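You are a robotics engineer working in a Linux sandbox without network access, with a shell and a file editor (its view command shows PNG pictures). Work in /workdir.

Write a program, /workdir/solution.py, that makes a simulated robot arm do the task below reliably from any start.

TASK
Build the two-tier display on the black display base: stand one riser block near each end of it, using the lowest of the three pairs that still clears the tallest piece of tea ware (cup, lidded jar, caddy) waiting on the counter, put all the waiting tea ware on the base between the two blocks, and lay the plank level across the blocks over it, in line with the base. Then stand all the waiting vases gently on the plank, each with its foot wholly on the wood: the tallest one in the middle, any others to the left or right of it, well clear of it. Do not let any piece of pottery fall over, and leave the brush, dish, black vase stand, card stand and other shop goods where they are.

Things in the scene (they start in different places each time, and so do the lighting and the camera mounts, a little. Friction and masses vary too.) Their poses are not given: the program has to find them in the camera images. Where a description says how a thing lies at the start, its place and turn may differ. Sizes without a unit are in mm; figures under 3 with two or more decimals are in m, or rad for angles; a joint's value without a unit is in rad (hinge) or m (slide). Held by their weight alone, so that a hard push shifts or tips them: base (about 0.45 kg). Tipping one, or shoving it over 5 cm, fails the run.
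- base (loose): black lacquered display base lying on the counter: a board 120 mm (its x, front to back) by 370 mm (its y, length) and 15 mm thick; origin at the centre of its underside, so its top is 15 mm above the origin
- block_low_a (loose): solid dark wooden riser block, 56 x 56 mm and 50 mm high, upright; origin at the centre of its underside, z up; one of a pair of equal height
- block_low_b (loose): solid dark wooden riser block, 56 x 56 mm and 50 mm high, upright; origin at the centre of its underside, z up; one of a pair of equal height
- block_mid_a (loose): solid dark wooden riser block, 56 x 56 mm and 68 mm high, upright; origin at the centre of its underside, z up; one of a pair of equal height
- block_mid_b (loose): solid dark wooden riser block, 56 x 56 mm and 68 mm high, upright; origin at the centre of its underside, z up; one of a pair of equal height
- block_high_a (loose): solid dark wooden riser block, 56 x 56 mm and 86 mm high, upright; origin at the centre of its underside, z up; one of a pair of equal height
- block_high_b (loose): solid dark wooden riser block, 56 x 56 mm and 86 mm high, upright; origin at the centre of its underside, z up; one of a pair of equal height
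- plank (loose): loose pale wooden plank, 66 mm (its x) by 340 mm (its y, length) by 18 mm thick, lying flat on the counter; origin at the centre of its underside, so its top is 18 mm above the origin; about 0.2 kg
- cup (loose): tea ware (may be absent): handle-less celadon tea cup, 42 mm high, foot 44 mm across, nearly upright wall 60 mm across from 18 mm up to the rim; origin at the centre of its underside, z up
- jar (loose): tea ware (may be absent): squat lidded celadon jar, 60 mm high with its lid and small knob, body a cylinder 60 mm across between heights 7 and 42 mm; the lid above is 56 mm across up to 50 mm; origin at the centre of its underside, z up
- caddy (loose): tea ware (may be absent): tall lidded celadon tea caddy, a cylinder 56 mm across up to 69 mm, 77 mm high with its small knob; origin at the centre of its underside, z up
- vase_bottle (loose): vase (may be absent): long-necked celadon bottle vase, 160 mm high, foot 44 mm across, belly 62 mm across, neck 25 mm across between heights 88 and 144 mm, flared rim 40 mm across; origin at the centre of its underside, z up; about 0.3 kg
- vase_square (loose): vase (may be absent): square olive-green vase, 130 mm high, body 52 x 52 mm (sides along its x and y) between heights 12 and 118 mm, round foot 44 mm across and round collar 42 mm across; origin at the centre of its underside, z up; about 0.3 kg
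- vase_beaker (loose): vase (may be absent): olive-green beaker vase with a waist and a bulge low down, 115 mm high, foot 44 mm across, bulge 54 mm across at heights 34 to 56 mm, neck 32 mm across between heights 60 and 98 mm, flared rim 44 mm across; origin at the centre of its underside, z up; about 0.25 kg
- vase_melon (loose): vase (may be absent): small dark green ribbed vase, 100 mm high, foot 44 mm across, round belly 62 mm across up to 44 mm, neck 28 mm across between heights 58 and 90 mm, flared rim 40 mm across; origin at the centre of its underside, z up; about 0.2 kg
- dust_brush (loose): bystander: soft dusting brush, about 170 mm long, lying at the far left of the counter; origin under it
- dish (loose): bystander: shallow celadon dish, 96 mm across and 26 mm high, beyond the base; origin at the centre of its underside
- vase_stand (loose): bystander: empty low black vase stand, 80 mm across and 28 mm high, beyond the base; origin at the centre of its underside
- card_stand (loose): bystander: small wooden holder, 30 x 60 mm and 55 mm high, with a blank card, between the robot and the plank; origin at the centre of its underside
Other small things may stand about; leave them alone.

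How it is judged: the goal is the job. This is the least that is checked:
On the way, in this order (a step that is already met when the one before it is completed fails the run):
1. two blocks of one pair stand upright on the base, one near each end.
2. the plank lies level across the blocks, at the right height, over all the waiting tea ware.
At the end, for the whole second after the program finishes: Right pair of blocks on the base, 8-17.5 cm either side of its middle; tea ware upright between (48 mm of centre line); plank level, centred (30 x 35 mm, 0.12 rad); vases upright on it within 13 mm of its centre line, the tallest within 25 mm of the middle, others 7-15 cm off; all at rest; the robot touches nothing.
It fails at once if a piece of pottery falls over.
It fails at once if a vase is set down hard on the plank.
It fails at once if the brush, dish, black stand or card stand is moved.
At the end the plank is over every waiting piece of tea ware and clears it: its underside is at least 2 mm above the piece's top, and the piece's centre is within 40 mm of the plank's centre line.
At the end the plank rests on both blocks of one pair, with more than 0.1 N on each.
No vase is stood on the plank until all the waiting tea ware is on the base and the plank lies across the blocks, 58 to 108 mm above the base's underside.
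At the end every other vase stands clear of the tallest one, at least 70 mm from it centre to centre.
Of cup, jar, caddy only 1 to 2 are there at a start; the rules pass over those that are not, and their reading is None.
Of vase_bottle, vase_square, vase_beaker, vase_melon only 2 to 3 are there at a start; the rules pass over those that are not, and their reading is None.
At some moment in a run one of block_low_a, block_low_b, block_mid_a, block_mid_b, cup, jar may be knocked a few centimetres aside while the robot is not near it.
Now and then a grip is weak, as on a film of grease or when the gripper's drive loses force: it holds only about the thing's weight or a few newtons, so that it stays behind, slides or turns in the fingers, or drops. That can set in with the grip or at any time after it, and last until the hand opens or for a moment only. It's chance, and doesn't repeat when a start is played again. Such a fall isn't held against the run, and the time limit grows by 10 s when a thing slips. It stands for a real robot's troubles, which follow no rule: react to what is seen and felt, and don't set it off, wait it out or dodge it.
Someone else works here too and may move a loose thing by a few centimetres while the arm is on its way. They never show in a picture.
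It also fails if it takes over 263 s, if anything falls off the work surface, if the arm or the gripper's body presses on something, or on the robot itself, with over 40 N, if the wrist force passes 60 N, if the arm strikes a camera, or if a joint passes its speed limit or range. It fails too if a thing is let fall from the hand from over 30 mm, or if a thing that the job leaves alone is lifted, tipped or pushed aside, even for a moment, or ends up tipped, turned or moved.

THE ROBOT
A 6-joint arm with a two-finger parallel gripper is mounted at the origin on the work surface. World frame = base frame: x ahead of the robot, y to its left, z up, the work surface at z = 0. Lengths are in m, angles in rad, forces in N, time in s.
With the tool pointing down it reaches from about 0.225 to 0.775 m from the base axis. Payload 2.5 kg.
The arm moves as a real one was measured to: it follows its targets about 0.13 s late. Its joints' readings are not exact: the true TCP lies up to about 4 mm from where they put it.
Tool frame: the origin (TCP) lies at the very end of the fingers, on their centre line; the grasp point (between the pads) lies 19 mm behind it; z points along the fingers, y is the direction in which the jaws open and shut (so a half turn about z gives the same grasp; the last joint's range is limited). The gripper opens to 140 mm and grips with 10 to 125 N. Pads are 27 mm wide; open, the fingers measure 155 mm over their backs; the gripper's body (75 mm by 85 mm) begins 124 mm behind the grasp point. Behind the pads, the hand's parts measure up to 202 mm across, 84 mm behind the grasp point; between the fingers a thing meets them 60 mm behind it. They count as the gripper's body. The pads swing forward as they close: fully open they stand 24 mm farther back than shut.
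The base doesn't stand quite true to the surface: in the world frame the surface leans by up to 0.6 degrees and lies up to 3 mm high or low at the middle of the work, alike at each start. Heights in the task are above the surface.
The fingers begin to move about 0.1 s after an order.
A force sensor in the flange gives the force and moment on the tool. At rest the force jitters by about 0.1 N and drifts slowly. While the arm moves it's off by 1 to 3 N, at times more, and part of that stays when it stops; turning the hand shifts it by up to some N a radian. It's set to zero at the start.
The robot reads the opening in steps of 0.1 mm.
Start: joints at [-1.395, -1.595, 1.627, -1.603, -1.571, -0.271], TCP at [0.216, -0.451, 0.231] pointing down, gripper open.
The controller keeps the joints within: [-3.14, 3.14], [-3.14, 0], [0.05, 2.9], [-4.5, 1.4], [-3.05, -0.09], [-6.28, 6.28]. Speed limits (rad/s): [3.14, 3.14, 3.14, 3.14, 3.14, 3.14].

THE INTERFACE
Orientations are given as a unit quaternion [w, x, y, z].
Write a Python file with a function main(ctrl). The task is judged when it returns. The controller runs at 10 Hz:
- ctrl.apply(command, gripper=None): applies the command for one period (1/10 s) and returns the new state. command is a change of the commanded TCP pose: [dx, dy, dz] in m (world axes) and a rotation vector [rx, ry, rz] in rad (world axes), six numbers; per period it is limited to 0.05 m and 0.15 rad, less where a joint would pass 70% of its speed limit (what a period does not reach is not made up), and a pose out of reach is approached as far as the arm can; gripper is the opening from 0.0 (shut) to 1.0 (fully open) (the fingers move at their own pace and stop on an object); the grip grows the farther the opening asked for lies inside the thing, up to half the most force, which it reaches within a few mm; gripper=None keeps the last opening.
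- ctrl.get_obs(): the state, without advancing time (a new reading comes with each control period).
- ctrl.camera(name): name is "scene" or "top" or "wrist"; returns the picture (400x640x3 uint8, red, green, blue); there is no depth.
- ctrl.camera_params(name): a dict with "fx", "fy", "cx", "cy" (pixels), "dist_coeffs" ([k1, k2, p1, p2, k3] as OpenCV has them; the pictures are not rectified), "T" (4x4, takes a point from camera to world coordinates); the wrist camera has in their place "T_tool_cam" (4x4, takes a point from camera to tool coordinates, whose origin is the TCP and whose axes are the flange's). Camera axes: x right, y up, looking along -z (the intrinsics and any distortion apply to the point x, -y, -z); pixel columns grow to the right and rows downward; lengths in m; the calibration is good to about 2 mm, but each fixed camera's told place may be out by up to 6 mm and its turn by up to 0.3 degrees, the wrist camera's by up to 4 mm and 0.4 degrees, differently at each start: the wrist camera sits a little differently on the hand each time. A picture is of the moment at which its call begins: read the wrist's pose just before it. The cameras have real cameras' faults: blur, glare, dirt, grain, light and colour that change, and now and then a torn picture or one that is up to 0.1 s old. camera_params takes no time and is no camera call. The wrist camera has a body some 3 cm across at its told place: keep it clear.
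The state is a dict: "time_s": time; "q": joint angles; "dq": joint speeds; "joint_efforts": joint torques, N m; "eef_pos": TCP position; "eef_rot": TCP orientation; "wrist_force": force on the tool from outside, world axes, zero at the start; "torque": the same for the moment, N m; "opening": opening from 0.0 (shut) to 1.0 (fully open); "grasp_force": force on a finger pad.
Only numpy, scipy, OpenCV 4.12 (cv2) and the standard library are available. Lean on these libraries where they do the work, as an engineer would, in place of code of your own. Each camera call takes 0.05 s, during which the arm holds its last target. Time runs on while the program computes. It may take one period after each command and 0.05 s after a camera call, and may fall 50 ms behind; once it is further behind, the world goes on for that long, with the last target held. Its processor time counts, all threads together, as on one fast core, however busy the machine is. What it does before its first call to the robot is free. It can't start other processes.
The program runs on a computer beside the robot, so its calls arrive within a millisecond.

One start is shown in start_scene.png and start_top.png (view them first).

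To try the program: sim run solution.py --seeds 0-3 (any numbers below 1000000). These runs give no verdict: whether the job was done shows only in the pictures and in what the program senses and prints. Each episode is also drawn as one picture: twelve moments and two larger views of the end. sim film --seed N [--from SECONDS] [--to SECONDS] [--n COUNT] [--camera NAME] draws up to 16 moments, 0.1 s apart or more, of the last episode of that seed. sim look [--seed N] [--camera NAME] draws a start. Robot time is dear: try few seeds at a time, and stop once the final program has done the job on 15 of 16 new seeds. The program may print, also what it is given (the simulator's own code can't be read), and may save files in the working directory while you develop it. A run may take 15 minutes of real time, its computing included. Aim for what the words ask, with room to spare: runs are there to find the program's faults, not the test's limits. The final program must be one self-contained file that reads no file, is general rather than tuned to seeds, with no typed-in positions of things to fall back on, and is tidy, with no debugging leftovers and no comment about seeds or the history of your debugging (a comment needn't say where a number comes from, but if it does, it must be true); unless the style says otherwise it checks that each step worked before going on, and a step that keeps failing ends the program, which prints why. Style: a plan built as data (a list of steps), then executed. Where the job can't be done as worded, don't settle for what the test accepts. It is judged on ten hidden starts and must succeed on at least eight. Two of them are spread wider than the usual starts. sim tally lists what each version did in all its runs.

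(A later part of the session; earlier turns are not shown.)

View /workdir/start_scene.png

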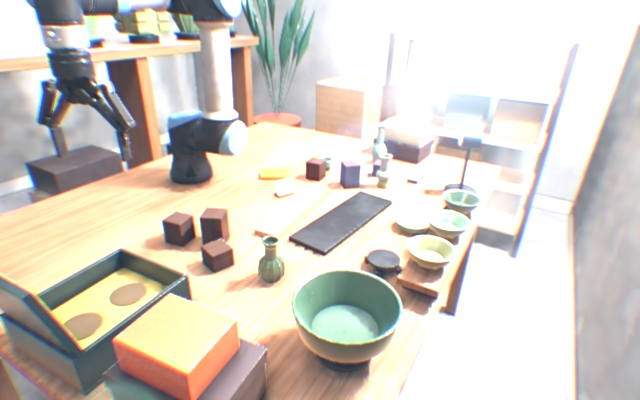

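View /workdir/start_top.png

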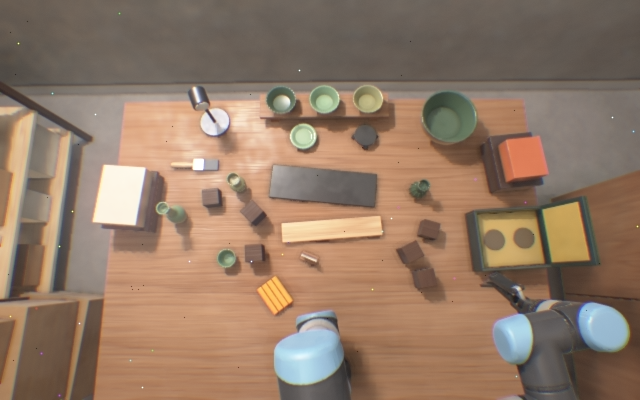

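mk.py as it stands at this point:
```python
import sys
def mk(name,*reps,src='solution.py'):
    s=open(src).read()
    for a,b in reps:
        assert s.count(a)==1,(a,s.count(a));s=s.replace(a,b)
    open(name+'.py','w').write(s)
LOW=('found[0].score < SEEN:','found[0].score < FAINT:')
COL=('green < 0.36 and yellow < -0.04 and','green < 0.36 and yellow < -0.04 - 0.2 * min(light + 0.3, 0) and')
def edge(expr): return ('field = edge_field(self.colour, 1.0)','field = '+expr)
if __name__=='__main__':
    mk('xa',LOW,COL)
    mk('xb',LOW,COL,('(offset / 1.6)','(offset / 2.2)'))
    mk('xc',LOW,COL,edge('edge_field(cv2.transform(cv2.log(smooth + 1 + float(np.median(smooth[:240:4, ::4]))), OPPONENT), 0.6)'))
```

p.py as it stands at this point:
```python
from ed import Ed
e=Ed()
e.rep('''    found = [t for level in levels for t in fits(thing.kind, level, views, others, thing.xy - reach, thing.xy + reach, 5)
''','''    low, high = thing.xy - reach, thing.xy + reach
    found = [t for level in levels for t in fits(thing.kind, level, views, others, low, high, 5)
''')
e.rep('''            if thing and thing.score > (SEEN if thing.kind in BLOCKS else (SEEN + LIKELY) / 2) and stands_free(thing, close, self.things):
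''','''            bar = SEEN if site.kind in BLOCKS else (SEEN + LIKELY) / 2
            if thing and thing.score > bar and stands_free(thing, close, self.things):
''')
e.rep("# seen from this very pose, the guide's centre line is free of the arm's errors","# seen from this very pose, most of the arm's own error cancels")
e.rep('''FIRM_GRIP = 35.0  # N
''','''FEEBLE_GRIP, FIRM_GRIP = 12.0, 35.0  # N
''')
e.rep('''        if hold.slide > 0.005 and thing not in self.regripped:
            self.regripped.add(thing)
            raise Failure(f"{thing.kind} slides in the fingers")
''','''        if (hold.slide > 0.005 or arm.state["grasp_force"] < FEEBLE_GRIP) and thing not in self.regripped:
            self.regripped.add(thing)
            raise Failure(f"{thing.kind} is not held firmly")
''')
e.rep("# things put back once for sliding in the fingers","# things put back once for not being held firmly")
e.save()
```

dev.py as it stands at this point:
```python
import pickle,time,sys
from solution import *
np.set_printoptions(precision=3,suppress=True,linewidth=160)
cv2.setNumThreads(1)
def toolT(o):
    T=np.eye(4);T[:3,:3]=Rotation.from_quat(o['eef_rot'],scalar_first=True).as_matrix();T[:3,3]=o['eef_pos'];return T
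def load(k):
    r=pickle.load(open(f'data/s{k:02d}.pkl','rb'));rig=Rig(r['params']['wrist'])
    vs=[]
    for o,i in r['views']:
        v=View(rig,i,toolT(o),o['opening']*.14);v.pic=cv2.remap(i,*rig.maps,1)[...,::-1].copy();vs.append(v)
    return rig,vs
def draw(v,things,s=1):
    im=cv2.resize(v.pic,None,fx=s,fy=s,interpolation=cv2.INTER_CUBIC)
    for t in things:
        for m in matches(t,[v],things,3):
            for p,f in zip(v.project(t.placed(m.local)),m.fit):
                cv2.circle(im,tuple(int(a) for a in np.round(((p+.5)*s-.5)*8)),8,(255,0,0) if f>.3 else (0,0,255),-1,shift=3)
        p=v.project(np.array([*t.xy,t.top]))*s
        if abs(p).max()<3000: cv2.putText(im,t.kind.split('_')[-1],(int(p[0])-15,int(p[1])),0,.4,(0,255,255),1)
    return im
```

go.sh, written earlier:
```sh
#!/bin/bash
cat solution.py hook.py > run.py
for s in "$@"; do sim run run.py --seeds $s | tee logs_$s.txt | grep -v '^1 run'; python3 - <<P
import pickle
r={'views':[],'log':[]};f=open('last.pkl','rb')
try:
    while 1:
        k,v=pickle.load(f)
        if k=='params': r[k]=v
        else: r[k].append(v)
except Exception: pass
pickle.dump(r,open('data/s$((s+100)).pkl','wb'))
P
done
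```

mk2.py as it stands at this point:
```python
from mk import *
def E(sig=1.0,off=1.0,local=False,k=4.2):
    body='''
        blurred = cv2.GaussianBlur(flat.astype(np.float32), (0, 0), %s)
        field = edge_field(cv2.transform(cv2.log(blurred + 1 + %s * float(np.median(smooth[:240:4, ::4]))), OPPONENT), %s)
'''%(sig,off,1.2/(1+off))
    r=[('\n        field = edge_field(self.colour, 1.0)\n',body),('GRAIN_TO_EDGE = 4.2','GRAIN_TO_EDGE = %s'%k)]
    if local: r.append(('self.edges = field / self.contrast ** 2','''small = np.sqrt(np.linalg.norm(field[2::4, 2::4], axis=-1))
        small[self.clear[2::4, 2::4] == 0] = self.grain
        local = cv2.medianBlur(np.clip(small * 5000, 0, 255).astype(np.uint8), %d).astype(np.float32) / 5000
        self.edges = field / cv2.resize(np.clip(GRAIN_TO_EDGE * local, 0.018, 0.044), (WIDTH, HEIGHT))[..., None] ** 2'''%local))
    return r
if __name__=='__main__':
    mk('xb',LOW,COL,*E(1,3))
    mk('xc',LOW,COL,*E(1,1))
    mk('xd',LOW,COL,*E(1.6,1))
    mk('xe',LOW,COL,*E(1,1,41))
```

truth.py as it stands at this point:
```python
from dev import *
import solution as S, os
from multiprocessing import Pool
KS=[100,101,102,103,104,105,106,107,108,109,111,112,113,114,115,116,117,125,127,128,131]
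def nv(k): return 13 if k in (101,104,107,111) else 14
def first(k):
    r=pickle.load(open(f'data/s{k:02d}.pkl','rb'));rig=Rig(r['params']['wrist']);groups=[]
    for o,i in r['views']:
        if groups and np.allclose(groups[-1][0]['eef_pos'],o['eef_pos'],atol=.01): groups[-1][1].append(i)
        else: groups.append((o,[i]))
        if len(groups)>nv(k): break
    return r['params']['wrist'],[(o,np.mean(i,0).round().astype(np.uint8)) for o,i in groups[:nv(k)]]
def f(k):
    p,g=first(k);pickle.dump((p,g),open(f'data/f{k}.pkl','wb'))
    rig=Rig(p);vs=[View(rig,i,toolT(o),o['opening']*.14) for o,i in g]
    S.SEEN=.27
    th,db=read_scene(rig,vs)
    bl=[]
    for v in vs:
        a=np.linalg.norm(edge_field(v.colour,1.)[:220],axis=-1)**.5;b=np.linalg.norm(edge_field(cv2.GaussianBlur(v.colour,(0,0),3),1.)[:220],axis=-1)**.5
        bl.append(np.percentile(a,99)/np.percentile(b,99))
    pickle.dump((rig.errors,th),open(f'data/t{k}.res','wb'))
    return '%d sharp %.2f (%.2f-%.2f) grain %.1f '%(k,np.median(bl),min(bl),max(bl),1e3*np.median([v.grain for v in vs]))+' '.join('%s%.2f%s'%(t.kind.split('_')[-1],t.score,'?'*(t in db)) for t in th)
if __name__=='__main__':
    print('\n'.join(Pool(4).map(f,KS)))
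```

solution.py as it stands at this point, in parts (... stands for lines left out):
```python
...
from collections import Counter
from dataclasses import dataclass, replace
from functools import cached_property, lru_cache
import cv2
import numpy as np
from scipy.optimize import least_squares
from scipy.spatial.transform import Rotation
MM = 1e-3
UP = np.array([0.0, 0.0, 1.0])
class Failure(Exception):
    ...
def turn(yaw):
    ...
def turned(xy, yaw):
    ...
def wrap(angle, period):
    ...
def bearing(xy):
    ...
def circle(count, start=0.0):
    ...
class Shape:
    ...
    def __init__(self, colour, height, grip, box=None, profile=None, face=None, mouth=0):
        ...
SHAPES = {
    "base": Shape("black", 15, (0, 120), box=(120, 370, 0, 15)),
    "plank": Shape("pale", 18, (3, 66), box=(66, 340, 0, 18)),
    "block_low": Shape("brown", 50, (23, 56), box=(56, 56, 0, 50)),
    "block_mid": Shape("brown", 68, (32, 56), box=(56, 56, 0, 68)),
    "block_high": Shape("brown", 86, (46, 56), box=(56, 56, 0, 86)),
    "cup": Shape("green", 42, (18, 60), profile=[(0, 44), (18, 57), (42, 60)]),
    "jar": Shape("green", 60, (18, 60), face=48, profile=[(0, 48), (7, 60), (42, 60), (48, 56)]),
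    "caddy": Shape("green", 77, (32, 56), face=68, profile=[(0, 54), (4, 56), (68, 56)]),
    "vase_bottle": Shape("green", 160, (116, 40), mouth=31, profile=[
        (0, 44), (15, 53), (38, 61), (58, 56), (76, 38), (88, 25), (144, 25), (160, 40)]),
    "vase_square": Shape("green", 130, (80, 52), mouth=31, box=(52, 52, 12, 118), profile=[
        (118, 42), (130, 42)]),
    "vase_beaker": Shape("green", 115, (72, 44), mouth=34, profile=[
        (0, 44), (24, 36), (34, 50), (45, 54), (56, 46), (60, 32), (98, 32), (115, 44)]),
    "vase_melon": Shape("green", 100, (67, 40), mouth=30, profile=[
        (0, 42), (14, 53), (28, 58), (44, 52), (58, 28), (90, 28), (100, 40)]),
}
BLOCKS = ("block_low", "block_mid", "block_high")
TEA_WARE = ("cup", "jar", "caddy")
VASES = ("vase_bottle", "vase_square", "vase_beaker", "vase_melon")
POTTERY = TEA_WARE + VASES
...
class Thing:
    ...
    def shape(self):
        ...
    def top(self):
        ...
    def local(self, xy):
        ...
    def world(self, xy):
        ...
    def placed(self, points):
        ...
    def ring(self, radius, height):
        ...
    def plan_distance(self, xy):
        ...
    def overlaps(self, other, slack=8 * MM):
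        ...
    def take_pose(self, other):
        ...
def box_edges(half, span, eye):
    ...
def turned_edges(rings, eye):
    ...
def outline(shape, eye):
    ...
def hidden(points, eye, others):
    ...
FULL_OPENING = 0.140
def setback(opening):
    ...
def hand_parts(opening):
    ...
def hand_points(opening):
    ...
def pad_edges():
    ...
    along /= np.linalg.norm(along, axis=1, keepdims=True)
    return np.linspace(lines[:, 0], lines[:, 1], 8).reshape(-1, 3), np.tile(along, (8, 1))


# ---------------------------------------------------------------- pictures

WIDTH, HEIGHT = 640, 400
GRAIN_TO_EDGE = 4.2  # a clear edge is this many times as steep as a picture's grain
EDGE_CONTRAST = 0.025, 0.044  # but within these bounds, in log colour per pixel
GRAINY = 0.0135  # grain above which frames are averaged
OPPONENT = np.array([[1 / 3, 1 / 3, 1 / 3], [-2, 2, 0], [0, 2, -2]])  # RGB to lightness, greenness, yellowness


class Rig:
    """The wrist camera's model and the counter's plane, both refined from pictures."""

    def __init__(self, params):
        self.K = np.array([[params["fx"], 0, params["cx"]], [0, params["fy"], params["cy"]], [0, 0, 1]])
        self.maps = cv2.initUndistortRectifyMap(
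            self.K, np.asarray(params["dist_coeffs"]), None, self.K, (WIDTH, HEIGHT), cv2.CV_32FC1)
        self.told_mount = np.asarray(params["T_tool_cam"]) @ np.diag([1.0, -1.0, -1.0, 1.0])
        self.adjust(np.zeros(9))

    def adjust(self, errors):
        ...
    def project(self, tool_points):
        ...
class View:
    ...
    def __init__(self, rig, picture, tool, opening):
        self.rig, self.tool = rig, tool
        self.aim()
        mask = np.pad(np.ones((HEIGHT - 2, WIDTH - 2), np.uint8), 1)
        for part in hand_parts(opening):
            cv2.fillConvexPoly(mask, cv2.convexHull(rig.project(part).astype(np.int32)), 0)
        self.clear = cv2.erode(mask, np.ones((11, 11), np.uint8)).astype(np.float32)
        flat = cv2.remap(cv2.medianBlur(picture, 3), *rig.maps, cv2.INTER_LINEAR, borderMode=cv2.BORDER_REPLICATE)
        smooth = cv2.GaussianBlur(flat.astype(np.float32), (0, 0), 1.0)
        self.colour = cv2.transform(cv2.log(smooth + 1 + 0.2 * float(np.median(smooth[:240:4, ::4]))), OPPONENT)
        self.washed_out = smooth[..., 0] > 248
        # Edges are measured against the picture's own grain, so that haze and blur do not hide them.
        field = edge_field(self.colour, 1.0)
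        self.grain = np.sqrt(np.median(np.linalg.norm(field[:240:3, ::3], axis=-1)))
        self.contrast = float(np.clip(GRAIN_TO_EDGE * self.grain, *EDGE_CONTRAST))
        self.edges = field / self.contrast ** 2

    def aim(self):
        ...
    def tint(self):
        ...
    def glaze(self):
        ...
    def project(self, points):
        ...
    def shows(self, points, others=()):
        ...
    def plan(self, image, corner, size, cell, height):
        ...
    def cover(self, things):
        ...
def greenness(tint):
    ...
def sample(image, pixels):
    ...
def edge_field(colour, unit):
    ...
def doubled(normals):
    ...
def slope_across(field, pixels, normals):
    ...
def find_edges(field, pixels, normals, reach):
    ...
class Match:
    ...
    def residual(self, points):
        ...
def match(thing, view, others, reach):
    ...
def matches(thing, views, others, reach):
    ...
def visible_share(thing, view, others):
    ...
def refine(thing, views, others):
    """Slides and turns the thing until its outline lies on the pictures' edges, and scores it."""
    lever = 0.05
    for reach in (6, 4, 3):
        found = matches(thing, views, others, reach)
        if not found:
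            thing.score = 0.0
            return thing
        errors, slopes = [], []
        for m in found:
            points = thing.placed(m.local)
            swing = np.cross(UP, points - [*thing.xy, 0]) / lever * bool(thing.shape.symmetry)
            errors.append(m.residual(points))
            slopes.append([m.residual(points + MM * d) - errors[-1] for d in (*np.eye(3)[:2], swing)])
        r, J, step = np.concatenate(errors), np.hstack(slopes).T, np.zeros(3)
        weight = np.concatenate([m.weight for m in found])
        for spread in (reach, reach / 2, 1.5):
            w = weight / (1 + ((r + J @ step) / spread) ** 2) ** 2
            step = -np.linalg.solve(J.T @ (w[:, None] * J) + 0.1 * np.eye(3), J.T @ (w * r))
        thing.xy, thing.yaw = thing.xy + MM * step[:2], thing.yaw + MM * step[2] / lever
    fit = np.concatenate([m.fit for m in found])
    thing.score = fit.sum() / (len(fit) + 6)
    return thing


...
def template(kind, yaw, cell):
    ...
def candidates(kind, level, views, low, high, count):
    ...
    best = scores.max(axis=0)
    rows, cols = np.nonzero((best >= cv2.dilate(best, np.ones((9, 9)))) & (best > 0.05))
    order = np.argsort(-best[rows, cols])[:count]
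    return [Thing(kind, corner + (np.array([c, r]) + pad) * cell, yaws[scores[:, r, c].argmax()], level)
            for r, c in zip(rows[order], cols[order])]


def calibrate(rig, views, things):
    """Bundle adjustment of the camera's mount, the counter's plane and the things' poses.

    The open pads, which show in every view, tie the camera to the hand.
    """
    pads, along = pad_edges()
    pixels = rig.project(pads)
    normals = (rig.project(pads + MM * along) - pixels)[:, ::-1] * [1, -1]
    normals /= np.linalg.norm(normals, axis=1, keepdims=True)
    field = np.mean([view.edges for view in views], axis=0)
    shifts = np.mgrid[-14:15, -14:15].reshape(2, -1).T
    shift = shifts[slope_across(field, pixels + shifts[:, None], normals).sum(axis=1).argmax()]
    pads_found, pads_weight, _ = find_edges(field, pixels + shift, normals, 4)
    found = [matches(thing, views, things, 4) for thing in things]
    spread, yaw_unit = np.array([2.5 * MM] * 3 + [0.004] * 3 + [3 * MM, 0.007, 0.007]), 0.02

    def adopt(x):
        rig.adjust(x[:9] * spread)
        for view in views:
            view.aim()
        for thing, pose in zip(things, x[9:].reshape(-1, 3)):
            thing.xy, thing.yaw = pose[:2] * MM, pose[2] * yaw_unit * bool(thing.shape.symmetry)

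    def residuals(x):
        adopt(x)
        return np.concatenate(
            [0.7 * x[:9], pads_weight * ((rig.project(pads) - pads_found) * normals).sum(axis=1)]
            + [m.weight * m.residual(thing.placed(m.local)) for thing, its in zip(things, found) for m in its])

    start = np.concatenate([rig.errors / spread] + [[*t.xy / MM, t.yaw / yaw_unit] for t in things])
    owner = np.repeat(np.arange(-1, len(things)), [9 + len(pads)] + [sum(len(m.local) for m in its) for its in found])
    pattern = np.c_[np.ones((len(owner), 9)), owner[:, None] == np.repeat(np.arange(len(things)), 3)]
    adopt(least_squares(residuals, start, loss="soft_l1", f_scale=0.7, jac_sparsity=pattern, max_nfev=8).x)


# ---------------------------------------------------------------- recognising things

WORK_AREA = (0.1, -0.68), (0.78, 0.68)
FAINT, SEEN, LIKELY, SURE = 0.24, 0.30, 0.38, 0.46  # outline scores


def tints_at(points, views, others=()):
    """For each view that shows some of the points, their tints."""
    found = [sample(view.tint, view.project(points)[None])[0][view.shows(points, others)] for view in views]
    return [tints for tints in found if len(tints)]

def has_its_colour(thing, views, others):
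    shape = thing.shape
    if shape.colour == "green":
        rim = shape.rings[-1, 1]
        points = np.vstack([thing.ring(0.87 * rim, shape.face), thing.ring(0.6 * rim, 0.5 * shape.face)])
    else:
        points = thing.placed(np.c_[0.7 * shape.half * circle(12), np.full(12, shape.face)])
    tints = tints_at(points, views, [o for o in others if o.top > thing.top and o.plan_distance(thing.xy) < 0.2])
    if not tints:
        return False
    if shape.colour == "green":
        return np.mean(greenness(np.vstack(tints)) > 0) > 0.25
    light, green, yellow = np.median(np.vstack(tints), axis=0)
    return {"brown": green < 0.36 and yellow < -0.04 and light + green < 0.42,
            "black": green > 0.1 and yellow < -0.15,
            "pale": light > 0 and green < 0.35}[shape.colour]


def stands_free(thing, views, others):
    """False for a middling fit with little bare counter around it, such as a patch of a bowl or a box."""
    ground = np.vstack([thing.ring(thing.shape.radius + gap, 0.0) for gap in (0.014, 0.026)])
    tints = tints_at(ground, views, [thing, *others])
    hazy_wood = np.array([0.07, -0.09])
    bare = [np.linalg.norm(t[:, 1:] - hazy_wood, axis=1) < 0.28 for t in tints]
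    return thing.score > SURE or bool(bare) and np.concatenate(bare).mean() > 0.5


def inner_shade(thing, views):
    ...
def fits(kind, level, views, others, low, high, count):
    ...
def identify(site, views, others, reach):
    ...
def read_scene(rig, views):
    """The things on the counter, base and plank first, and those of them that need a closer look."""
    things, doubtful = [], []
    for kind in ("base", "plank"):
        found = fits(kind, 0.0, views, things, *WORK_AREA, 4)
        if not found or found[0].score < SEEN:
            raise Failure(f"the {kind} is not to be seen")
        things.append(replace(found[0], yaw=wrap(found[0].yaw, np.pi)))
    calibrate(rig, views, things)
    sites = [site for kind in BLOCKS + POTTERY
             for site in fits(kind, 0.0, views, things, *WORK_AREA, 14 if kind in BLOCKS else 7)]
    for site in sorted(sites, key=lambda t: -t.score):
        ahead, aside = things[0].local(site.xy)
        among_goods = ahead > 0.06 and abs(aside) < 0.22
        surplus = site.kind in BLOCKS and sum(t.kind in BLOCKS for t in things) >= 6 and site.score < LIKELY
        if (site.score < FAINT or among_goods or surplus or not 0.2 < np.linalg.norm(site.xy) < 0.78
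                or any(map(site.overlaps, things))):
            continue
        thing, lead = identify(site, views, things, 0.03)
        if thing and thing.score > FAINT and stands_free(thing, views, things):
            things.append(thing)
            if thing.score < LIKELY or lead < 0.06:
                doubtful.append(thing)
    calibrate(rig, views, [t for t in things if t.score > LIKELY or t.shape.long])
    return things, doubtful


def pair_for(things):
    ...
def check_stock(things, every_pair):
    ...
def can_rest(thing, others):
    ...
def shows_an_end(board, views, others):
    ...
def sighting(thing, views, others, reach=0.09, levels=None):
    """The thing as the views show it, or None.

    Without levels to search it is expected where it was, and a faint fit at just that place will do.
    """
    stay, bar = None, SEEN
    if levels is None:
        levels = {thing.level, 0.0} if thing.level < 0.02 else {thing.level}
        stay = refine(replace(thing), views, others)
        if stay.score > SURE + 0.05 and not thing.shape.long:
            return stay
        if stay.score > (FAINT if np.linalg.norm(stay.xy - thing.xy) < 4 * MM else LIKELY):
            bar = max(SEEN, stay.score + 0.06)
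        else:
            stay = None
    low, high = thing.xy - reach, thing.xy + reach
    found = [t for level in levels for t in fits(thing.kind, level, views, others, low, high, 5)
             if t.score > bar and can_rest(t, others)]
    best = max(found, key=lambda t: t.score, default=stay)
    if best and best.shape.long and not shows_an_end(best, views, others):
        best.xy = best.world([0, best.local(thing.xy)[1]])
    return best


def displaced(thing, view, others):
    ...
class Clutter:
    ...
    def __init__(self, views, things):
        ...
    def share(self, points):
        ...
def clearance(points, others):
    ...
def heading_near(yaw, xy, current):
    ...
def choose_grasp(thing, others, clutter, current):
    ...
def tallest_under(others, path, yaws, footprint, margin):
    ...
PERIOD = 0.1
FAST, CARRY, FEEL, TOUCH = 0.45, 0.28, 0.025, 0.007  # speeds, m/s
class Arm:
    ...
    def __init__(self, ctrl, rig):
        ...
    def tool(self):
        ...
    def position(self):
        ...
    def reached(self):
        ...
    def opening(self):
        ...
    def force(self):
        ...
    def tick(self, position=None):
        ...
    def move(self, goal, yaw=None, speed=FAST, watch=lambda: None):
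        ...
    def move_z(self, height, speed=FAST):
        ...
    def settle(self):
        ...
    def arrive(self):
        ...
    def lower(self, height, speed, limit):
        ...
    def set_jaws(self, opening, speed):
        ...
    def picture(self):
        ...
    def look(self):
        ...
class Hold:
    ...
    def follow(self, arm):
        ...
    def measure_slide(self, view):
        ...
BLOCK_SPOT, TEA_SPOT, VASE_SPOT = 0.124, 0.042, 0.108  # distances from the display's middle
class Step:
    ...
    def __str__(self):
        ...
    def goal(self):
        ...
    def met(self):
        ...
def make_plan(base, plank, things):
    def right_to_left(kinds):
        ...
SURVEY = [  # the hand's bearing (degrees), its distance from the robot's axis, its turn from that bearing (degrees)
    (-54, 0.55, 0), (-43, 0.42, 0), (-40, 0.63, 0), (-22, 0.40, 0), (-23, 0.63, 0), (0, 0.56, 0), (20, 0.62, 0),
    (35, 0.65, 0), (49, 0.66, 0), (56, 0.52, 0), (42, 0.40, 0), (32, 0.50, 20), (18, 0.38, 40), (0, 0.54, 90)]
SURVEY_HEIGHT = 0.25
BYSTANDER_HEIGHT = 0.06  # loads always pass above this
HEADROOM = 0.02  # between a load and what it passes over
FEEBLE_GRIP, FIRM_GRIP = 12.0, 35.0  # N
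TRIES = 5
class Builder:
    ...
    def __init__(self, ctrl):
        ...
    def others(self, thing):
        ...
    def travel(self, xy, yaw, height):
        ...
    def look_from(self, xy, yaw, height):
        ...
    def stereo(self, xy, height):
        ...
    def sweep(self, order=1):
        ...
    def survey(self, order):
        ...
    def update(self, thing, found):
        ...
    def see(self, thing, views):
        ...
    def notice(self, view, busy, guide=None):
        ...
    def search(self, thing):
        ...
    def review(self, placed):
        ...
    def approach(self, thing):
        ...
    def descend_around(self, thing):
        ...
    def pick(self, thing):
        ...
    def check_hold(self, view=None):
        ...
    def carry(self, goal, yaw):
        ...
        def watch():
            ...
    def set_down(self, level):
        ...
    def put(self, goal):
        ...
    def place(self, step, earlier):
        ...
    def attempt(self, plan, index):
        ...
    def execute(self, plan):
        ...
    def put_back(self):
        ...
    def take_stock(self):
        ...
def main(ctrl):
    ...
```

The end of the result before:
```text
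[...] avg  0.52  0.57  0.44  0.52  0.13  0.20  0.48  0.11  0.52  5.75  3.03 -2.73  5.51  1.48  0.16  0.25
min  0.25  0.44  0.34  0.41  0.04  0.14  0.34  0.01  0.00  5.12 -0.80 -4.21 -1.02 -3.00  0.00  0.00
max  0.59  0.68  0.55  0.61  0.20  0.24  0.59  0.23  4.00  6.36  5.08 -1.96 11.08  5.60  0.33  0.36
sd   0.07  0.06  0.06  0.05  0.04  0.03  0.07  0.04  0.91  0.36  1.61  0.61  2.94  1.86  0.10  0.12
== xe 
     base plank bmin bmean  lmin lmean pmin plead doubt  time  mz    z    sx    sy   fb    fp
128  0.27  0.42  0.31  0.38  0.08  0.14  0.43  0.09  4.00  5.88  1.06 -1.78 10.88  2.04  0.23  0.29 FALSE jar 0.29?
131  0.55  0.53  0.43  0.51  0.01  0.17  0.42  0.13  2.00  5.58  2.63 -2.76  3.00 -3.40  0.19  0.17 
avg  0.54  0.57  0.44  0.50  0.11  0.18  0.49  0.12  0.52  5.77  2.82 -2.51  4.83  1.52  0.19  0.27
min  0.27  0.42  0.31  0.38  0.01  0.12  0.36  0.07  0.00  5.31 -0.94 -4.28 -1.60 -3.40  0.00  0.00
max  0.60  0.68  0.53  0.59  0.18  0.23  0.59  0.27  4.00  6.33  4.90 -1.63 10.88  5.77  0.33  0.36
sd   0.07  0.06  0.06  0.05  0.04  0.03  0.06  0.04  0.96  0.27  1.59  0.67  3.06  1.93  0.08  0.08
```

```bash
cd /workdir && cat > mk3.py <<'EOF'
from mk import *
def L(box,sig=1.0,off=.2,k=4.2,unit=1.0):
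    body='''
        level = cv2.GaussianBlur(flat.astype(np.float32), (0, 0), %s) + 1 + %s * float(np.median(smooth[:240:4, ::4]))
        around = cv2.blur(level, (%d, %d))
        field = edge_field(cv2.transform(level / around + cv2.log(around), OPPONENT), %s)
'''%(sig,off,box,box,unit)
    return [('\n        field = edge_field(self.colour, 1.0)\n',body),('GRAIN_TO_EDGE = 4.2','GRAIN_TO_EDGE = %s'%k)]
if __name__=='__main__':
    mk('xb',LOW,COL,*L(25))
    mk('xc',LOW,COL,*L(41))
    mk('xd',LOW,COL,*L(41,1.3,k=4.0))
EOF
python3 mk3.py; python3 ev.py xb xc xd
```

```text
== xb 
     base plank bmin bmean  lmin lmean pmin plead doubt  time  mz    z    sx    sy   fb    fp
128  0.27  0.40  0.31  0.39  0.09  0.14  0.44  0.09  4.00  5.97  0.90 -1.69 11.33  2.38  0.22  0.28 FALSE jar 0.28?
131  0.55  0.53  0.47  0.55  0.09  0.20  0.45  0.13  0.00  5.39  2.24 -2.91  4.55 -2.12  0.19  0.19 
avg  0.54  0.56  0.46  0.53  0.12  0.20  0.50  0.12  0.29  5.84  2.42 -2.26  4.39  1.64  0.18  0.27
min  0.27  0.40  0.31  0.39  0.06  0.14  0.35  0.07  0.00  5.39 -1.46 -4.16 -4.61 -2.12  0.00  0.00
max  0.61  0.67  0.55  0.60  0.17  0.26  0.61  0.30  4.00  6.29  4.42 -1.46 11.33  5.04  0.30  0.36
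sd   0.07  0.06  0.06  0.06  0.03  0.03  0.06  0.05  0.88  0.29  1.58  0.68  3.57  1.67  0.09  0.10
== xc 
     base plank bmin bmean  lmin lmean pmin plead doubt  time  mz    z    sx    sy   fb    fp
111  0.48  0.53  0.51  0.55  0.17  0.24  0.61  0.29  1.00  5.24 -0.19 -1.76  7.82  1.30  0.22  0.24 FALSE cup 0.25?
128  0.26  0.40  0.31  0.38  0.09  0.14  0.44  0.09  4.00  5.87  0.80 -1.59 11.76  2.52  0.00  0.28 FALSE jar 0.28?
131  0.56  0.53  0.49  0.56  0.12  0.21  0.47  0.13  0.00  5.24  2.18 -2.59  5.62 -1.67  0.19  0.19 
avg  0.53  0.56  0.46  0.53  0.13  0.20  0.51  0.12  0.33  5.67  2.34 -2.03  4.93  1.57  0.17  0.26
min  0.26  0.40  0.31  0.38  0.07  0.14  0.35  0.07  0.00  5.19 -1.55 -3.83 -5.24 -1.67  0.00  0.00
max  0.63  0.67  0.54  0.60  0.18  0.25  0.61  0.29  4.00  6.21  4.32 -1.08 11.76  4.58  0.29  0.36
sd   0.07  0.06  0.06  0.06  0.03  0.03  0.07  0.04  0.89  0.31  1.58  0.63  3.88  1.55  0.09  0.10
== xd 
     base plank bmin bmean  lmin lmean pmin plead doubt  time  mz    z    sx    sy   fb    fp
111  0.48  0.53  0.53  0.56  0.18  0.25  0.61  0.30  1.00  5.26 -0.22 -1.81  7.90  1.29  0.22  0.24 FALSE cup 0.24?
128  0.25  0.42  0.34  0.41  0.10  0.16  0.45  0.09  3.00  5.60  0.82 -1.71 11.56  2.69  0.00  0.28 FALSE jar 0.27?
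131  0.54  0.52  0.48  0.55  0.12  0.23  0.45  0.13  0.00  5.22  2.22 -2.58  6.20 -1.27  0.18  0.18 
avg  0.53  0.56  0.47  0.54  0.14  0.21  0.50  0.12  0.33  5.52  2.38 -2.09  5.26  1.60  0.16  0.25
min  0.25  0.42  0.34  0.41  0.08  0.16  0.36  0.04  0.00  5.12 -1.51 -3.76 -4.43 -1.41  0.00  0.00
max  0.62  0.67  0.55  0.61  0.20  0.25  0.62  0.30  3.00  6.13  4.39 -1.01 11.56  4.67  0.29  0.34
sd   0.07  0.06  0.06  0.05  0.03  0.03  0.07  0.05  0.71  0.26  1.59  0.61  3.63  1.53  0.10  0.11
```

```bash
cd /workdir && cat > p.py <<'EOF'
from ed import Ed
e=Ed()
e.between('        smooth = cv2.GaussianBlur(flat','        self.grain = np.sqrt','''        smooth = cv2.GaussianBlur(flat.astype(np.float32), (0, 0), 1.25)
        self.washed_out = smooth[..., 0] > 248
        level = smooth + 1 + 0.2 * float(np.median(smooth[:240:4, ::4]))
        self.colour = cv2.transform(cv2.log(level), OPPONENT)
        # For edges the logarithm is linearised locally: as it is, it would pull blurred ones to their dark side.
        around = cv2.blur(level, (41, 41))
        field = edge_field(cv2.transform(cv2.log(around) + level / around, OPPONENT), 1.0)
        # Edges are measured against the picture's own grain, so that haze and blur do not hide them.
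''')
e.rep('GRAIN_TO_EDGE = 4.2','GRAIN_TO_EDGE = 4.0')
e.save()
EOF
cat ed.py; python3 p.py; sed -n '/^class View/,/def aim/p' solution.py
cat > t11.py <<'EOF'
from dev import *
from truth import KS
import v16
from multiprocessing import Pool
def f(k):
    p,g=pickle.load(open(f'data/f{k}.pkl','rb'));e,T=pickle.load(open(f'data/t{k}.res','rb'))
    rig=Rig(p);vs=[View(rig,i,toolT(o),o['opening']*.14) for o,i in g]
    og=np.array([v16.View(rig,i,toolT(o),o['opening']*.14).grain for o,i in g]);ng=np.array([v.grain for v in vs])
    b=[refine(replace(t),vs,T) for t in T[:2]];calibrate(rig,vs,b);sc=[refine(t,vs,b).score for t in b]
    bl=[refine(replace(t),vs,[o for o in T if o is not t]).score for t in T if t.kind in BLOCKS]
    rows=[]
    for t in T:
        if t.shape.colour=='green': continue
        pts=t.placed(np.c_[0.7*t.shape.half*circle(12),np.full(12,t.shape.face)])
        tt=tints_at(pts,vs,[o for o in T if o.top>t.top])
        rows+=[(t.shape.colour,0,*np.median(x,0)) for x in tt if len(x)>8]+[(t.shape.colour,1,*np.median(np.vstack(tt),0))]
    print(k,'boards %.2f %.2f blocks %.2f min %.2f  grain max %.1f -> %.1f'%(*sc,np.mean(bl),min(bl),og.max()*1e3,ng.max()*1e3))
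    return rows
R=sum(Pool(4).map(f,KS,1),[])
im=np.full((800,1600,3),255,np.uint8)
for c,a,l,g,y in sorted(R,key=lambda r:r[1]):
    col={'brown':(0,0,200),'black':(0,0,0),'pale':(0,180,0)}[c]
    for ox,x in((400,l),(1200,g)): cv2.circle(im,(int(ox+x*350),int(300-y*500)),5 if a else 1,col,1)
cv2.line(im,(0,320),(1600,320),(200,0,0));cv2.line(im,(0,375),(1600,375),(200,200,0))
for ox in(400,1200):cv2.line(im,(ox,0),(ox,800),(200,0,0))
cv2.line(im,(1326,0),(1326,800),(200,200,0))
cv2.imwrite('m1.png',im);pickle.dump(R,open('data/col.pkl','wb'))
EOF
python3 t11.py | sort
```

View /workdir/m1.png

```text
class Ed:
    def __init__(s,f='solution.py'): s.f=f; s.s=open(f).read()
    def rep(s,a,b):
        assert s.s.count(a)==1,(s.s.count(a),a); s.s=s.s.replace(a,b)
    def between(s,a,b,new):
        i=s.s.index(a);j=s.s.index(b,i);s.s=s.s[:i]+new+s.s[j:]
    def save(s): open(s.f,'w').write(s.s)
class View:
    """One wrist picture, rectified. Points given to it are in the counter's frame."""

    def __init__(self, rig, picture, tool, opening):
        self.rig, self.tool = rig, tool
        self.aim()
        mask = np.pad(np.ones((HEIGHT - 2, WIDTH - 2), np.uint8), 1)
        for part in hand_parts(opening):
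            cv2.fillConvexPoly(mask, cv2.convexHull(rig.project(part).astype(np.int32)), 0)
        self.clear = cv2.erode(mask, np.ones((11, 11), np.uint8)).astype(np.float32)
        flat = cv2.remap(cv2.medianBlur(picture, 3), *rig.maps, cv2.INTER_LINEAR, borderMode=cv2.BORDER_REPLICATE)
        smooth = cv2.GaussianBlur(flat.astype(np.float32), (0, 0), 1.25)
        self.washed_out = smooth[..., 0] > 248
        level = smooth + 1 + 0.2 * float(np.median(smooth[:240:4, ::4]))
        self.colour = cv2.transform(cv2.log(level), OPPONENT)
        # For edges the logarithm is linearised locally: as it is, it would pull blurred ones to their dark side.
        around = cv2.blur(level, (41, 41))
        field = edge_field(cv2.transform(cv2.log(around) + level / around, OPPONENT), 1.0)
        # Edges are measured against the picture's own grain, so that haze and blur do not hide them.
        self.grain = np.sqrt(np.median(np.linalg.norm(field[:240:3, ::3], axis=-1)))
        self.contrast = float(np.clip(GRAIN_TO_EDGE * self.grain, *EDGE_CONTRAST))
        self.edges = field / self.contrast ** 2

    def aim(self):
100 boards 0.60 0.63 blocks 0.54 min 0.47  grain max 10.0 -> 9.7
101 boards 0.64 0.65 blocks 0.58 min 0.50  grain max 12.4 -> 11.7
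102 boards 0.64 0.66 blocks 0.50 min 0.45  grain max 8.5 -> 8.0
103 boards 0.57 0.65 blocks 0.50 min 0.37  grain max 12.5 -> 11.8
104 boards 0.67 0.69 blocks 0.56 min 0.50  grain max 11.5 -> 11.0
105 boards 0.59 0.63 blocks 0.55 min 0.48  grain max 13.2 -> 12.7
106 boards 0.61 0.60 blocks 0.45 min 0.41  grain max 16.0 -> 14.5
107 boards 0.61 0.70 blocks 0.51 min 0.39  grain max 10.3 -> 10.0
108 boards 0.57 0.63 blocks 0.59 min 0.52  grain max 10.8 -> 10.0
109 boards 0.60 0.64 blocks 0.61 min 0.55  grain max 9.2 -> 8.7
111 boards 0.61 0.65 blocks 0.57 min 0.53  grain max 11.3 -> 10.6
112 boards 0.68 0.57 blocks 0.57 min 0.50  grain max 14.1 -> 13.4
113 boards 0.63 0.65 blocks 0.60 min 0.44  grain max 10.2 -> 9.8
114 boards 0.50 0.64 blocks 0.51 min 0.47  grain max 12.2 -> 11.3
115 boards 0.61 0.55 blocks 0.57 min 0.46  grain max 10.6 -> 10.2
116 boards 0.60 0.63 blocks 0.50 min 0.44  grain max 10.7 -> 10.3
117 boards 0.60 0.64 blocks 0.56 min 0.47  grain max 13.2 -> 12.4
125 boards 0.58 0.64 blocks 0.57 min 0.54  grain max 12.9 -> 12.3
127 boards 0.61 0.66 blocks 0.45 min 0.41  grain max 10.4 -> 10.0
128 boards 0.30 0.56 blocks 0.41 min 0.34  grain max 11.3 -> 10.2
131 boards 0.62 0.63 blocks 0.54 min 0.46  grain max 14.2 -> 13.5
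```

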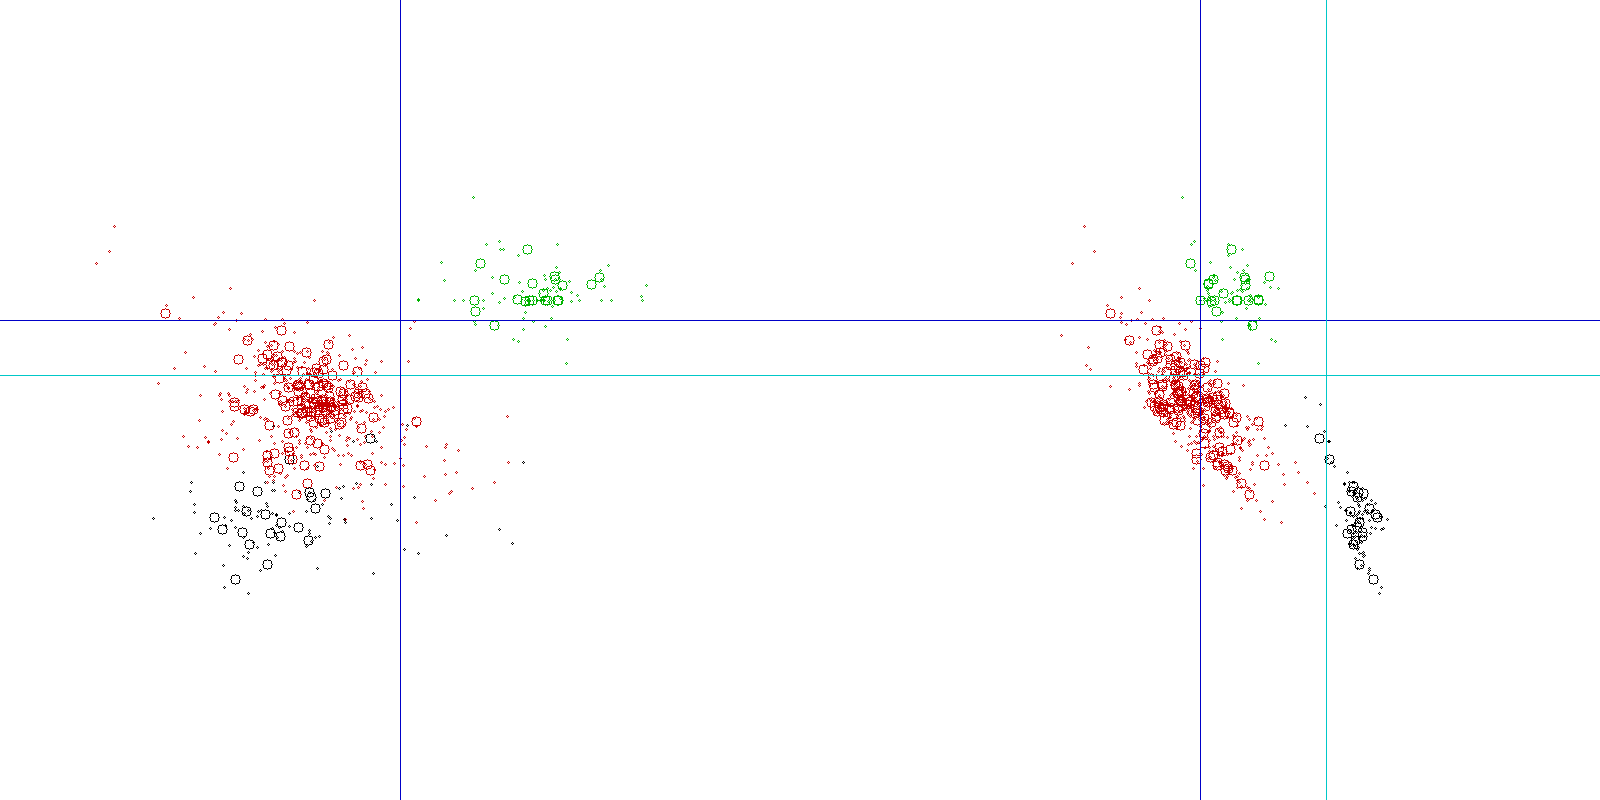

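```bash
cd /workdir && cat > p.py <<'EOF'
from ed import Ed
e=Ed()
e.rep('green < 0.36 and yellow < -0.04 and light','green < 0.36 and yellow + 0.8 * min(green, 0) < -0.04 and light')
e.rep('GRAINY = 0.0135','GRAINY = 0.0128')
e.rep('''        self.adjust(np.zeros(9))
''','''        self.clarity = 1.0  # below 1 when haze makes the outlines of wooden things faint
        self.adjust(np.zeros(9))
''')
e.rep('''    thing.score = fit.sum() / (len(fit) + 6)
''','''    thing.score = fit.sum() / (len(fit) + 6) / (1.0 if thing.kind in POTTERY else views[0].rig.clarity)
''')
e.rep('''    things, doubtful = [], []
    for kind in ("base", "plank"):''','''    things, doubtful, rig.clarity = [], [], 1.0
    for kind in ("base", "plank"):''')
e.rep('if not found or found[0].score < SEEN:','if not found or found[0].score < WORST_CLARITY * FAINT:')
e.rep('''    calibrate(rig, views, things)
    sites''','''    calibrate(rig, views, things)
    rig.clarity = np.clip(np.mean([refine(t, views, things).score for t in things]) / PLAIN, WORST_CLARITY, 1.0)
    sites''')
e.rep('FAINT, SEEN, LIKELY, SURE = 0.24, 0.30, 0.38, 0.46  # outline scores\n','FAINT, SEEN, LIKELY, SURE, PLAIN = 0.24, 0.30, 0.38, 0.46, 0.57  # outline scores\nWORST_CLARITY = 0.7\n')
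e.rep('''        if stay.score > SURE + 0.05 and''','''        if stay.score > SURE + 0.05 and''')
e.save()
EOF
python3 p.py; awk 'length>120{print NR": "length}' solution.py; python3 ev.py -v solution
```

```text
== solution 
     base plank bmin bmean  lmin lmean pmin plead doubt  time  mz    z    sx    sy   fb    fp
100  0.60  0.63  0.47  0.55  0.14  0.21  0.40  0.09  0.00  5.37  3.59 -3.08  4.43 -1.41  0.19  0.00 
101  0.64  0.65  0.50  0.58  0.17  0.24  0.47  0.08  0.00  5.07  1.98 -2.56  4.37  1.59  0.24  0.00 
102  0.64  0.66  0.46  0.50  0.15  0.18  0.52  0.12  0.00  5.48  1.34 -1.49  8.45  0.30  0.21  0.29 
103  0.57  0.65  0.37  0.50  0.15  0.18  0.50  0.16  1.00  5.73  3.48 -2.27  4.97  2.99  0.00  0.33 
104  0.67  0.69  0.51  0.56  0.20  0.23  0.55  0.13  0.00  5.34 -1.51 -2.36  4.54  0.82  0.22  0.29 
105  0.59  0.63  0.47  0.55  0.18  0.21  0.46  0.10  0.00  6.01  0.45 -2.46 10.89 -0.14  0.00  0.31 
106  0.61  0.60  0.41  0.45  0.13  0.19  0.61  0.11  0.00  5.60  4.36 -1.80  6.54  3.01  0.23  0.34 
107  0.61  0.70  0.39  0.51  0.09  0.15  0.49  0.11  0.00  5.93  2.41 -1.81 -1.77  0.71  0.00  0.33 
108  0.57  0.63  0.52  0.59  0.19  0.23  0.62  0.16  0.00  5.60  2.03 -1.55  8.47  3.14  0.13  0.32 
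109  0.60  0.64  0.55  0.61  0.15  0.24  0.49  0.07  0.00  5.80  3.44 -2.18  8.28  0.99  0.20  0.33 
111  0.58  0.64  0.53  0.56  0.18  0.24  0.61  0.30  1.00  5.10 -0.22 -1.81  7.65  1.36  0.22  0.24 FALSE cup 0.25?
112  0.68  0.57  0.50  0.57  0.18  0.25  0.58  0.11  0.00  5.49  4.00 -2.34  3.46  3.92  0.22  0.20 
113  0.63  0.66  0.44  0.60  0.08  0.23  0.45  0.09  0.00  5.42  3.79 -1.78  4.18  0.67  0.20  0.00 
114  0.50  0.64  0.46  0.50  0.12  0.19  0.52  0.11  0.00  5.44  2.56 -1.79  6.39  2.59  0.29  0.31 
115  0.57  0.54  0.55  0.62  0.13  0.22  0.36  0.11  1.00  5.38  4.15 -3.77  2.96  4.59  0.24  0.22 
116  0.60  0.63  0.44  0.50  0.12  0.18  0.49  0.11  0.00  5.42  3.86 -2.24  2.95  1.59  0.00  0.34 
117  0.59  0.64  0.47  0.56  0.14  0.19  0.53  0.13  0.00  5.86  4.21 -1.41  6.36  2.11  0.21  0.34 
125  0.57  0.64  0.54  0.57  0.11  0.19  0.54  0.12  0.00  5.40  2.20 -1.04 -5.13  1.35  0.25  0.28 
127  0.61  0.66  0.41  0.45  0.09  0.19  0.52  0.11  0.00  5.92  0.77 -1.56  3.98  2.29  0.20  0.33 
128  0.29  0.55  0.45  0.55  0.13  0.21  0.45  0.09  1.00  5.64  0.82 -1.78 11.42  2.83  0.00  0.28 FALSE jar 0.27?
131  0.62  0.63  0.49  0.56  0.13  0.22  0.46  0.13  0.00  5.47  2.26 -2.63  6.23 -1.21  0.19  0.18 
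avg  0.59  0.63  0.47  0.54  0.14  0.21  0.51  0.12  0.19  5.55  2.38 -2.08  5.22  1.62  0.16  0.25
min  0.29  0.54  0.37  0.45  0.08  0.15  0.36  0.07  0.00  5.07 -1.51 -3.77 -5.13 -1.41  0.00  0.00
max  0.68  0.70  0.55  0.62  0.20  0.25  0.62  0.30  1.00  6.01  4.36 -1.04 11.42  4.59  0.29  0.34
sd   0.08  0.04  0.05  0.05  0.03  0.03  0.07  0.05  0.39  0.25  1.59  0.60  3.69  1.52  0.10  0.11
```

```bash
cd /workdir && cat > t12.py <<'EOF'
from dev import *
from truth import KS
from multiprocessing import Pool
def f(k):
    p,g=pickle.load(open(f'data/f{k}.pkl','rb'));e,T=pickle.load(open(f'data/t{k}.res','rb'))
    rig=Rig(p);vs=[View(rig,i,toolT(o),o['opening']*.14) for o,i in g]
    th,db=read_scene(rig,vs);out=[]
    def bare(thing):
        ground = np.vstack([thing.ring(thing.shape.radius + gap, 0.0) for gap in (0.014, 0.026)])
        t=np.vstack(tints_at(ground, vs, [thing, *[o for o in th if o is not thing]]));return np.mean(np.linalg.norm(t[:,1:]-[.07,-.09],axis=1)<.28)
    def gr(t):
        s=t.shape;pts=np.vstack([t.ring(0.87 * s.rings[-1,1], s.face), t.ring(0.6 * s.rings[-1,1], 0.5 * s.face)])
        return np.mean(greenness(np.vstack(tints_at(pts,vs)))>0)
    for kind in POTTERY:
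        for x in fits(kind,0.,vs,th[:2],*WORK_AREA,7):
            if x.score>.24 and all(t.plan_distance(x.xy)>.025 for t in T) and .2<np.linalg.norm(x.xy)<.78 and not (T[0].local(x.xy)[0]>.06 and abs(T[0].local(x.xy)[1])<.22):
                out.append('F %d %s %s %.2f bare %.2f green %.2f'%(k,kind,x.xy,x.score,bare(x),gr(x)))
    for x in th:
        if x.kind in POTTERY and (x.score<.47 or gr(x)<.75) or x.kind in BLOCKS and bare(x)<.7: out.append('T %d %s %s %.2f bare %.2f green %.2f'%(k,x.kind,x.xy,x.score,bare(x),gr(x) if x.kind in POTTERY else 0))
    return out
print('\n'.join(sorted(sum(Pool(4).map(f,KS,1),[]))))
EOF
python3 t12.py
```

```text
F 102 cup [ 0.423 -0.554] 0.29 bare 0.40 green 0.66
F 103 jar [ 0.417 -0.565] 0.29 bare 0.07 green 0.37
F 104 caddy [ 0.424 -0.554] 0.26 bare 0.31 green 0.47
F 104 cup [ 0.423 -0.556] 0.28 bare 0.36 green 0.43
F 104 jar [ 0.415 -0.562] 0.29 bare 0.27 green 0.40
F 105 cup [ 0.418 -0.557] 0.35 bare 0.03 green 0.92
F 105 jar [ 0.416 -0.564] 0.28 bare 0.03 green 1.00
F 106 cup [ 0.416 -0.558] 0.34 bare 0.18 green 0.35
F 107 caddy [ 0.424 -0.555] 0.26 bare 0.02 green 0.52
F 107 cup [ 0.416 -0.558] 0.34 bare 0.05 green 0.50
F 108 cup [ 0.423 -0.555] 0.31 bare 0.37 green 0.63
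F 109 cup [ 0.418 -0.555] 0.33 bare 0.12 green 0.80
F 109 jar [ 0.417 -0.566] 0.26 bare 0.11 green 0.79
F 114 cup [ 0.416 -0.557] 0.33 bare 0.23 green 0.36
F 114 jar [ 0.415 -0.563] 0.25 bare 0.17 green 0.35
F 116 caddy [ 0.422 -0.554] 0.25 bare 0.42 green 0.98
F 116 cup [ 0.42  -0.555] 0.33 bare 0.48 green 0.98
F 117 cup [ 0.417 -0.557] 0.34 bare 0.07 green 0.42
F 117 jar [ 0.415 -0.562] 0.28 bare 0.07 green 0.35
F 125 cup [ 0.416 -0.557] 0.34 bare 0.27 green 0.33
F 127 caddy [ 0.422 -0.554] 0.25 bare 0.21 green 0.42
F 127 cup [ 0.423 -0.555] 0.33 bare 0.25 green 0.36
F 128 cup [ 0.36  -0.534] 0.28 bare 0.64 green 0.30
F 128 cup [ 0.425 -0.556] 0.27 bare 0.53 green 0.35
T 100 vase_beaker [0.462 0.527] 0.40 bare 0.86 green 0.52
T 105 vase_melon [0.495 0.488] 0.46 bare 1.00 green 0.96
T 111 cup [ 0.362 -0.529] 0.25 bare 0.65 green 0.39
T 113 vase_melon [0.441 0.493] 0.45 bare 1.00 green 1.00
T 115 vase_beaker [ 0.623 -0.358] 0.36 bare 1.00 green 0.95
T 128 jar [ 0.428 -0.555] 0.27 bare 0.58 green 0.35
T 128 vase_melon [0.643 0.304] 0.45 bare 1.00 green 0.97
T 131 vase_bottle [0.687 0.219] 0.46 bare 0.99 green 1.00
T 131 vase_melon [ 0.526 -0.25 ] 0.46 bare 0.96 green 0.88
```

```bash
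cd /workdir && cat > p.py <<'EOF'
from ed import Ed
e=Ed()
e.rep('''    return thing.score > SURE or bool(bare) and np.concatenate(bare).mean() > 0.5
''','''    return thing.score + (0.3 * np.concatenate(bare).mean() if bare else 0.0) > 0.5
''')
e.save()
EOF
python3 p.py; python3 ev.py solution; ./go.sh 28 31
```

```text
== solution 
     base plank bmin bmean  lmin lmean pmin plead doubt  time  mz    z    sx    sy   fb    fp
128  0.29  0.55  0.45  0.55  0.13  0.21  0.45  0.09  0.00  5.50  0.82 -1.78 11.42  2.83  0.00  0.28 
131  0.62  0.63  0.49  0.56  0.13  0.22  0.46  0.13  0.00  5.33  2.26 -2.63  6.23 -1.21  0.19  0.18 
avg  0.59  0.63  0.47  0.54  0.14  0.21  0.51  0.12  0.10  5.52  2.38 -2.08  5.22  1.62  0.16  0.25
min  0.29  0.54  0.37  0.45  0.08  0.15  0.36  0.07  0.00  4.98 -1.51 -3.77 -5.13 -1.41  0.00  0.00
max  0.68  0.70  0.55  0.62  0.20  0.25  0.62  0.30  1.00  6.04  4.36 -1.04 11.42  4.59  0.29  0.34
sd   0.08  0.04  0.05  0.05  0.03  0.03  0.07  0.05  0.29  0.29  1.59  0.60  3.69  1.52  0.10  0.11
seed 28: ran (164.52 s, 11.07 s of it while the program computed)
  peaks (forces smoothed over 0.04 s; joint_speed as a share of its limit): {'wrist_N': 18.93, 'joint_speed': 0.51}; upsets: ['block_mid_b knocked at 29.0 s']
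  printed:
    found: caddy, vase_bottle, jar, vase_melon
     18.1 s: block_high to -124 mm along the base
           see 42.6 block_high ('0.89', array([-8.,  1.]), '-0.05', 0.015)
     42.6 s: block_high to +124 mm along the base
           see 61.2 block_high None
     61.2 s: block_high to -124 mm along the base
     65.2 s: jar to -42 mm along the base
     83.9 s: caddy to +42 mm along the base
           see 104.2 block_high None
    104.2 s: block_high to -124 mm along the base
    108.2 s: plank to +0 mm along the base
           touch 116.6 limit 3 at +9.9 tips 3.9
    126.0 s: vase_bottle to +0 mm along the plank
           aim [0.3 0. ]
           ended [ 0.2 -0.2]
    143.1 s: vase_melon to +108 mm along the plank
           noticed 145.1 block_mid 0.56 [-33. -32.]
           aim [  0.1 108. ]
           ended [ -0.3 107.8]
    the display is built
seed 28 drawn, picture: /workdir/pics/film_60_28.png
seed 31: ran (135.05 s, 9.8 s of it while the program computed)
  peaks (forces smoothed over 0.04 s; joint_speed as a share of its limit): {'wrist_N': 15.5, 'joint_speed': 0.48}; upsets: ['block_low_a was moved 18 mm at 24.3 s', 'cup knocked at 34.4 s']
  printed:
    found: cup, vase_melon, vase_bottle
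     18.1 s: block_low to -124 mm along the base
           see 25.1 block_low ('0.38', array([ 1.6, 17.4]), '0.00', 0.0)
     43.3 s: block_low to +124 mm along the base
           noticed 45.7 cup 0.52 [40.  0.]
     62.9 s: cup to +0 mm along the base
     80.6 s: plank to +0 mm along the base
           touch 87.9 limit 3 at +10.9 tips 4.9
     97.8 s: vase_bottle to +0 mm along the plank
           aim [-0.3  0.1]
           ended [-0.9  1. ]
    114.2 s: vase_melon to -108 mm along the plank
           aim [   1.6 -108. ]
           see 133.2 vase_bottle ('0.52', array([-2.7,  6.7]), '-0.08', 0.083)
           ended [  -0.1 -105.7]
    the display is built
seed 31 drawn, picture: /workdir/pics/film_61_31.png
```

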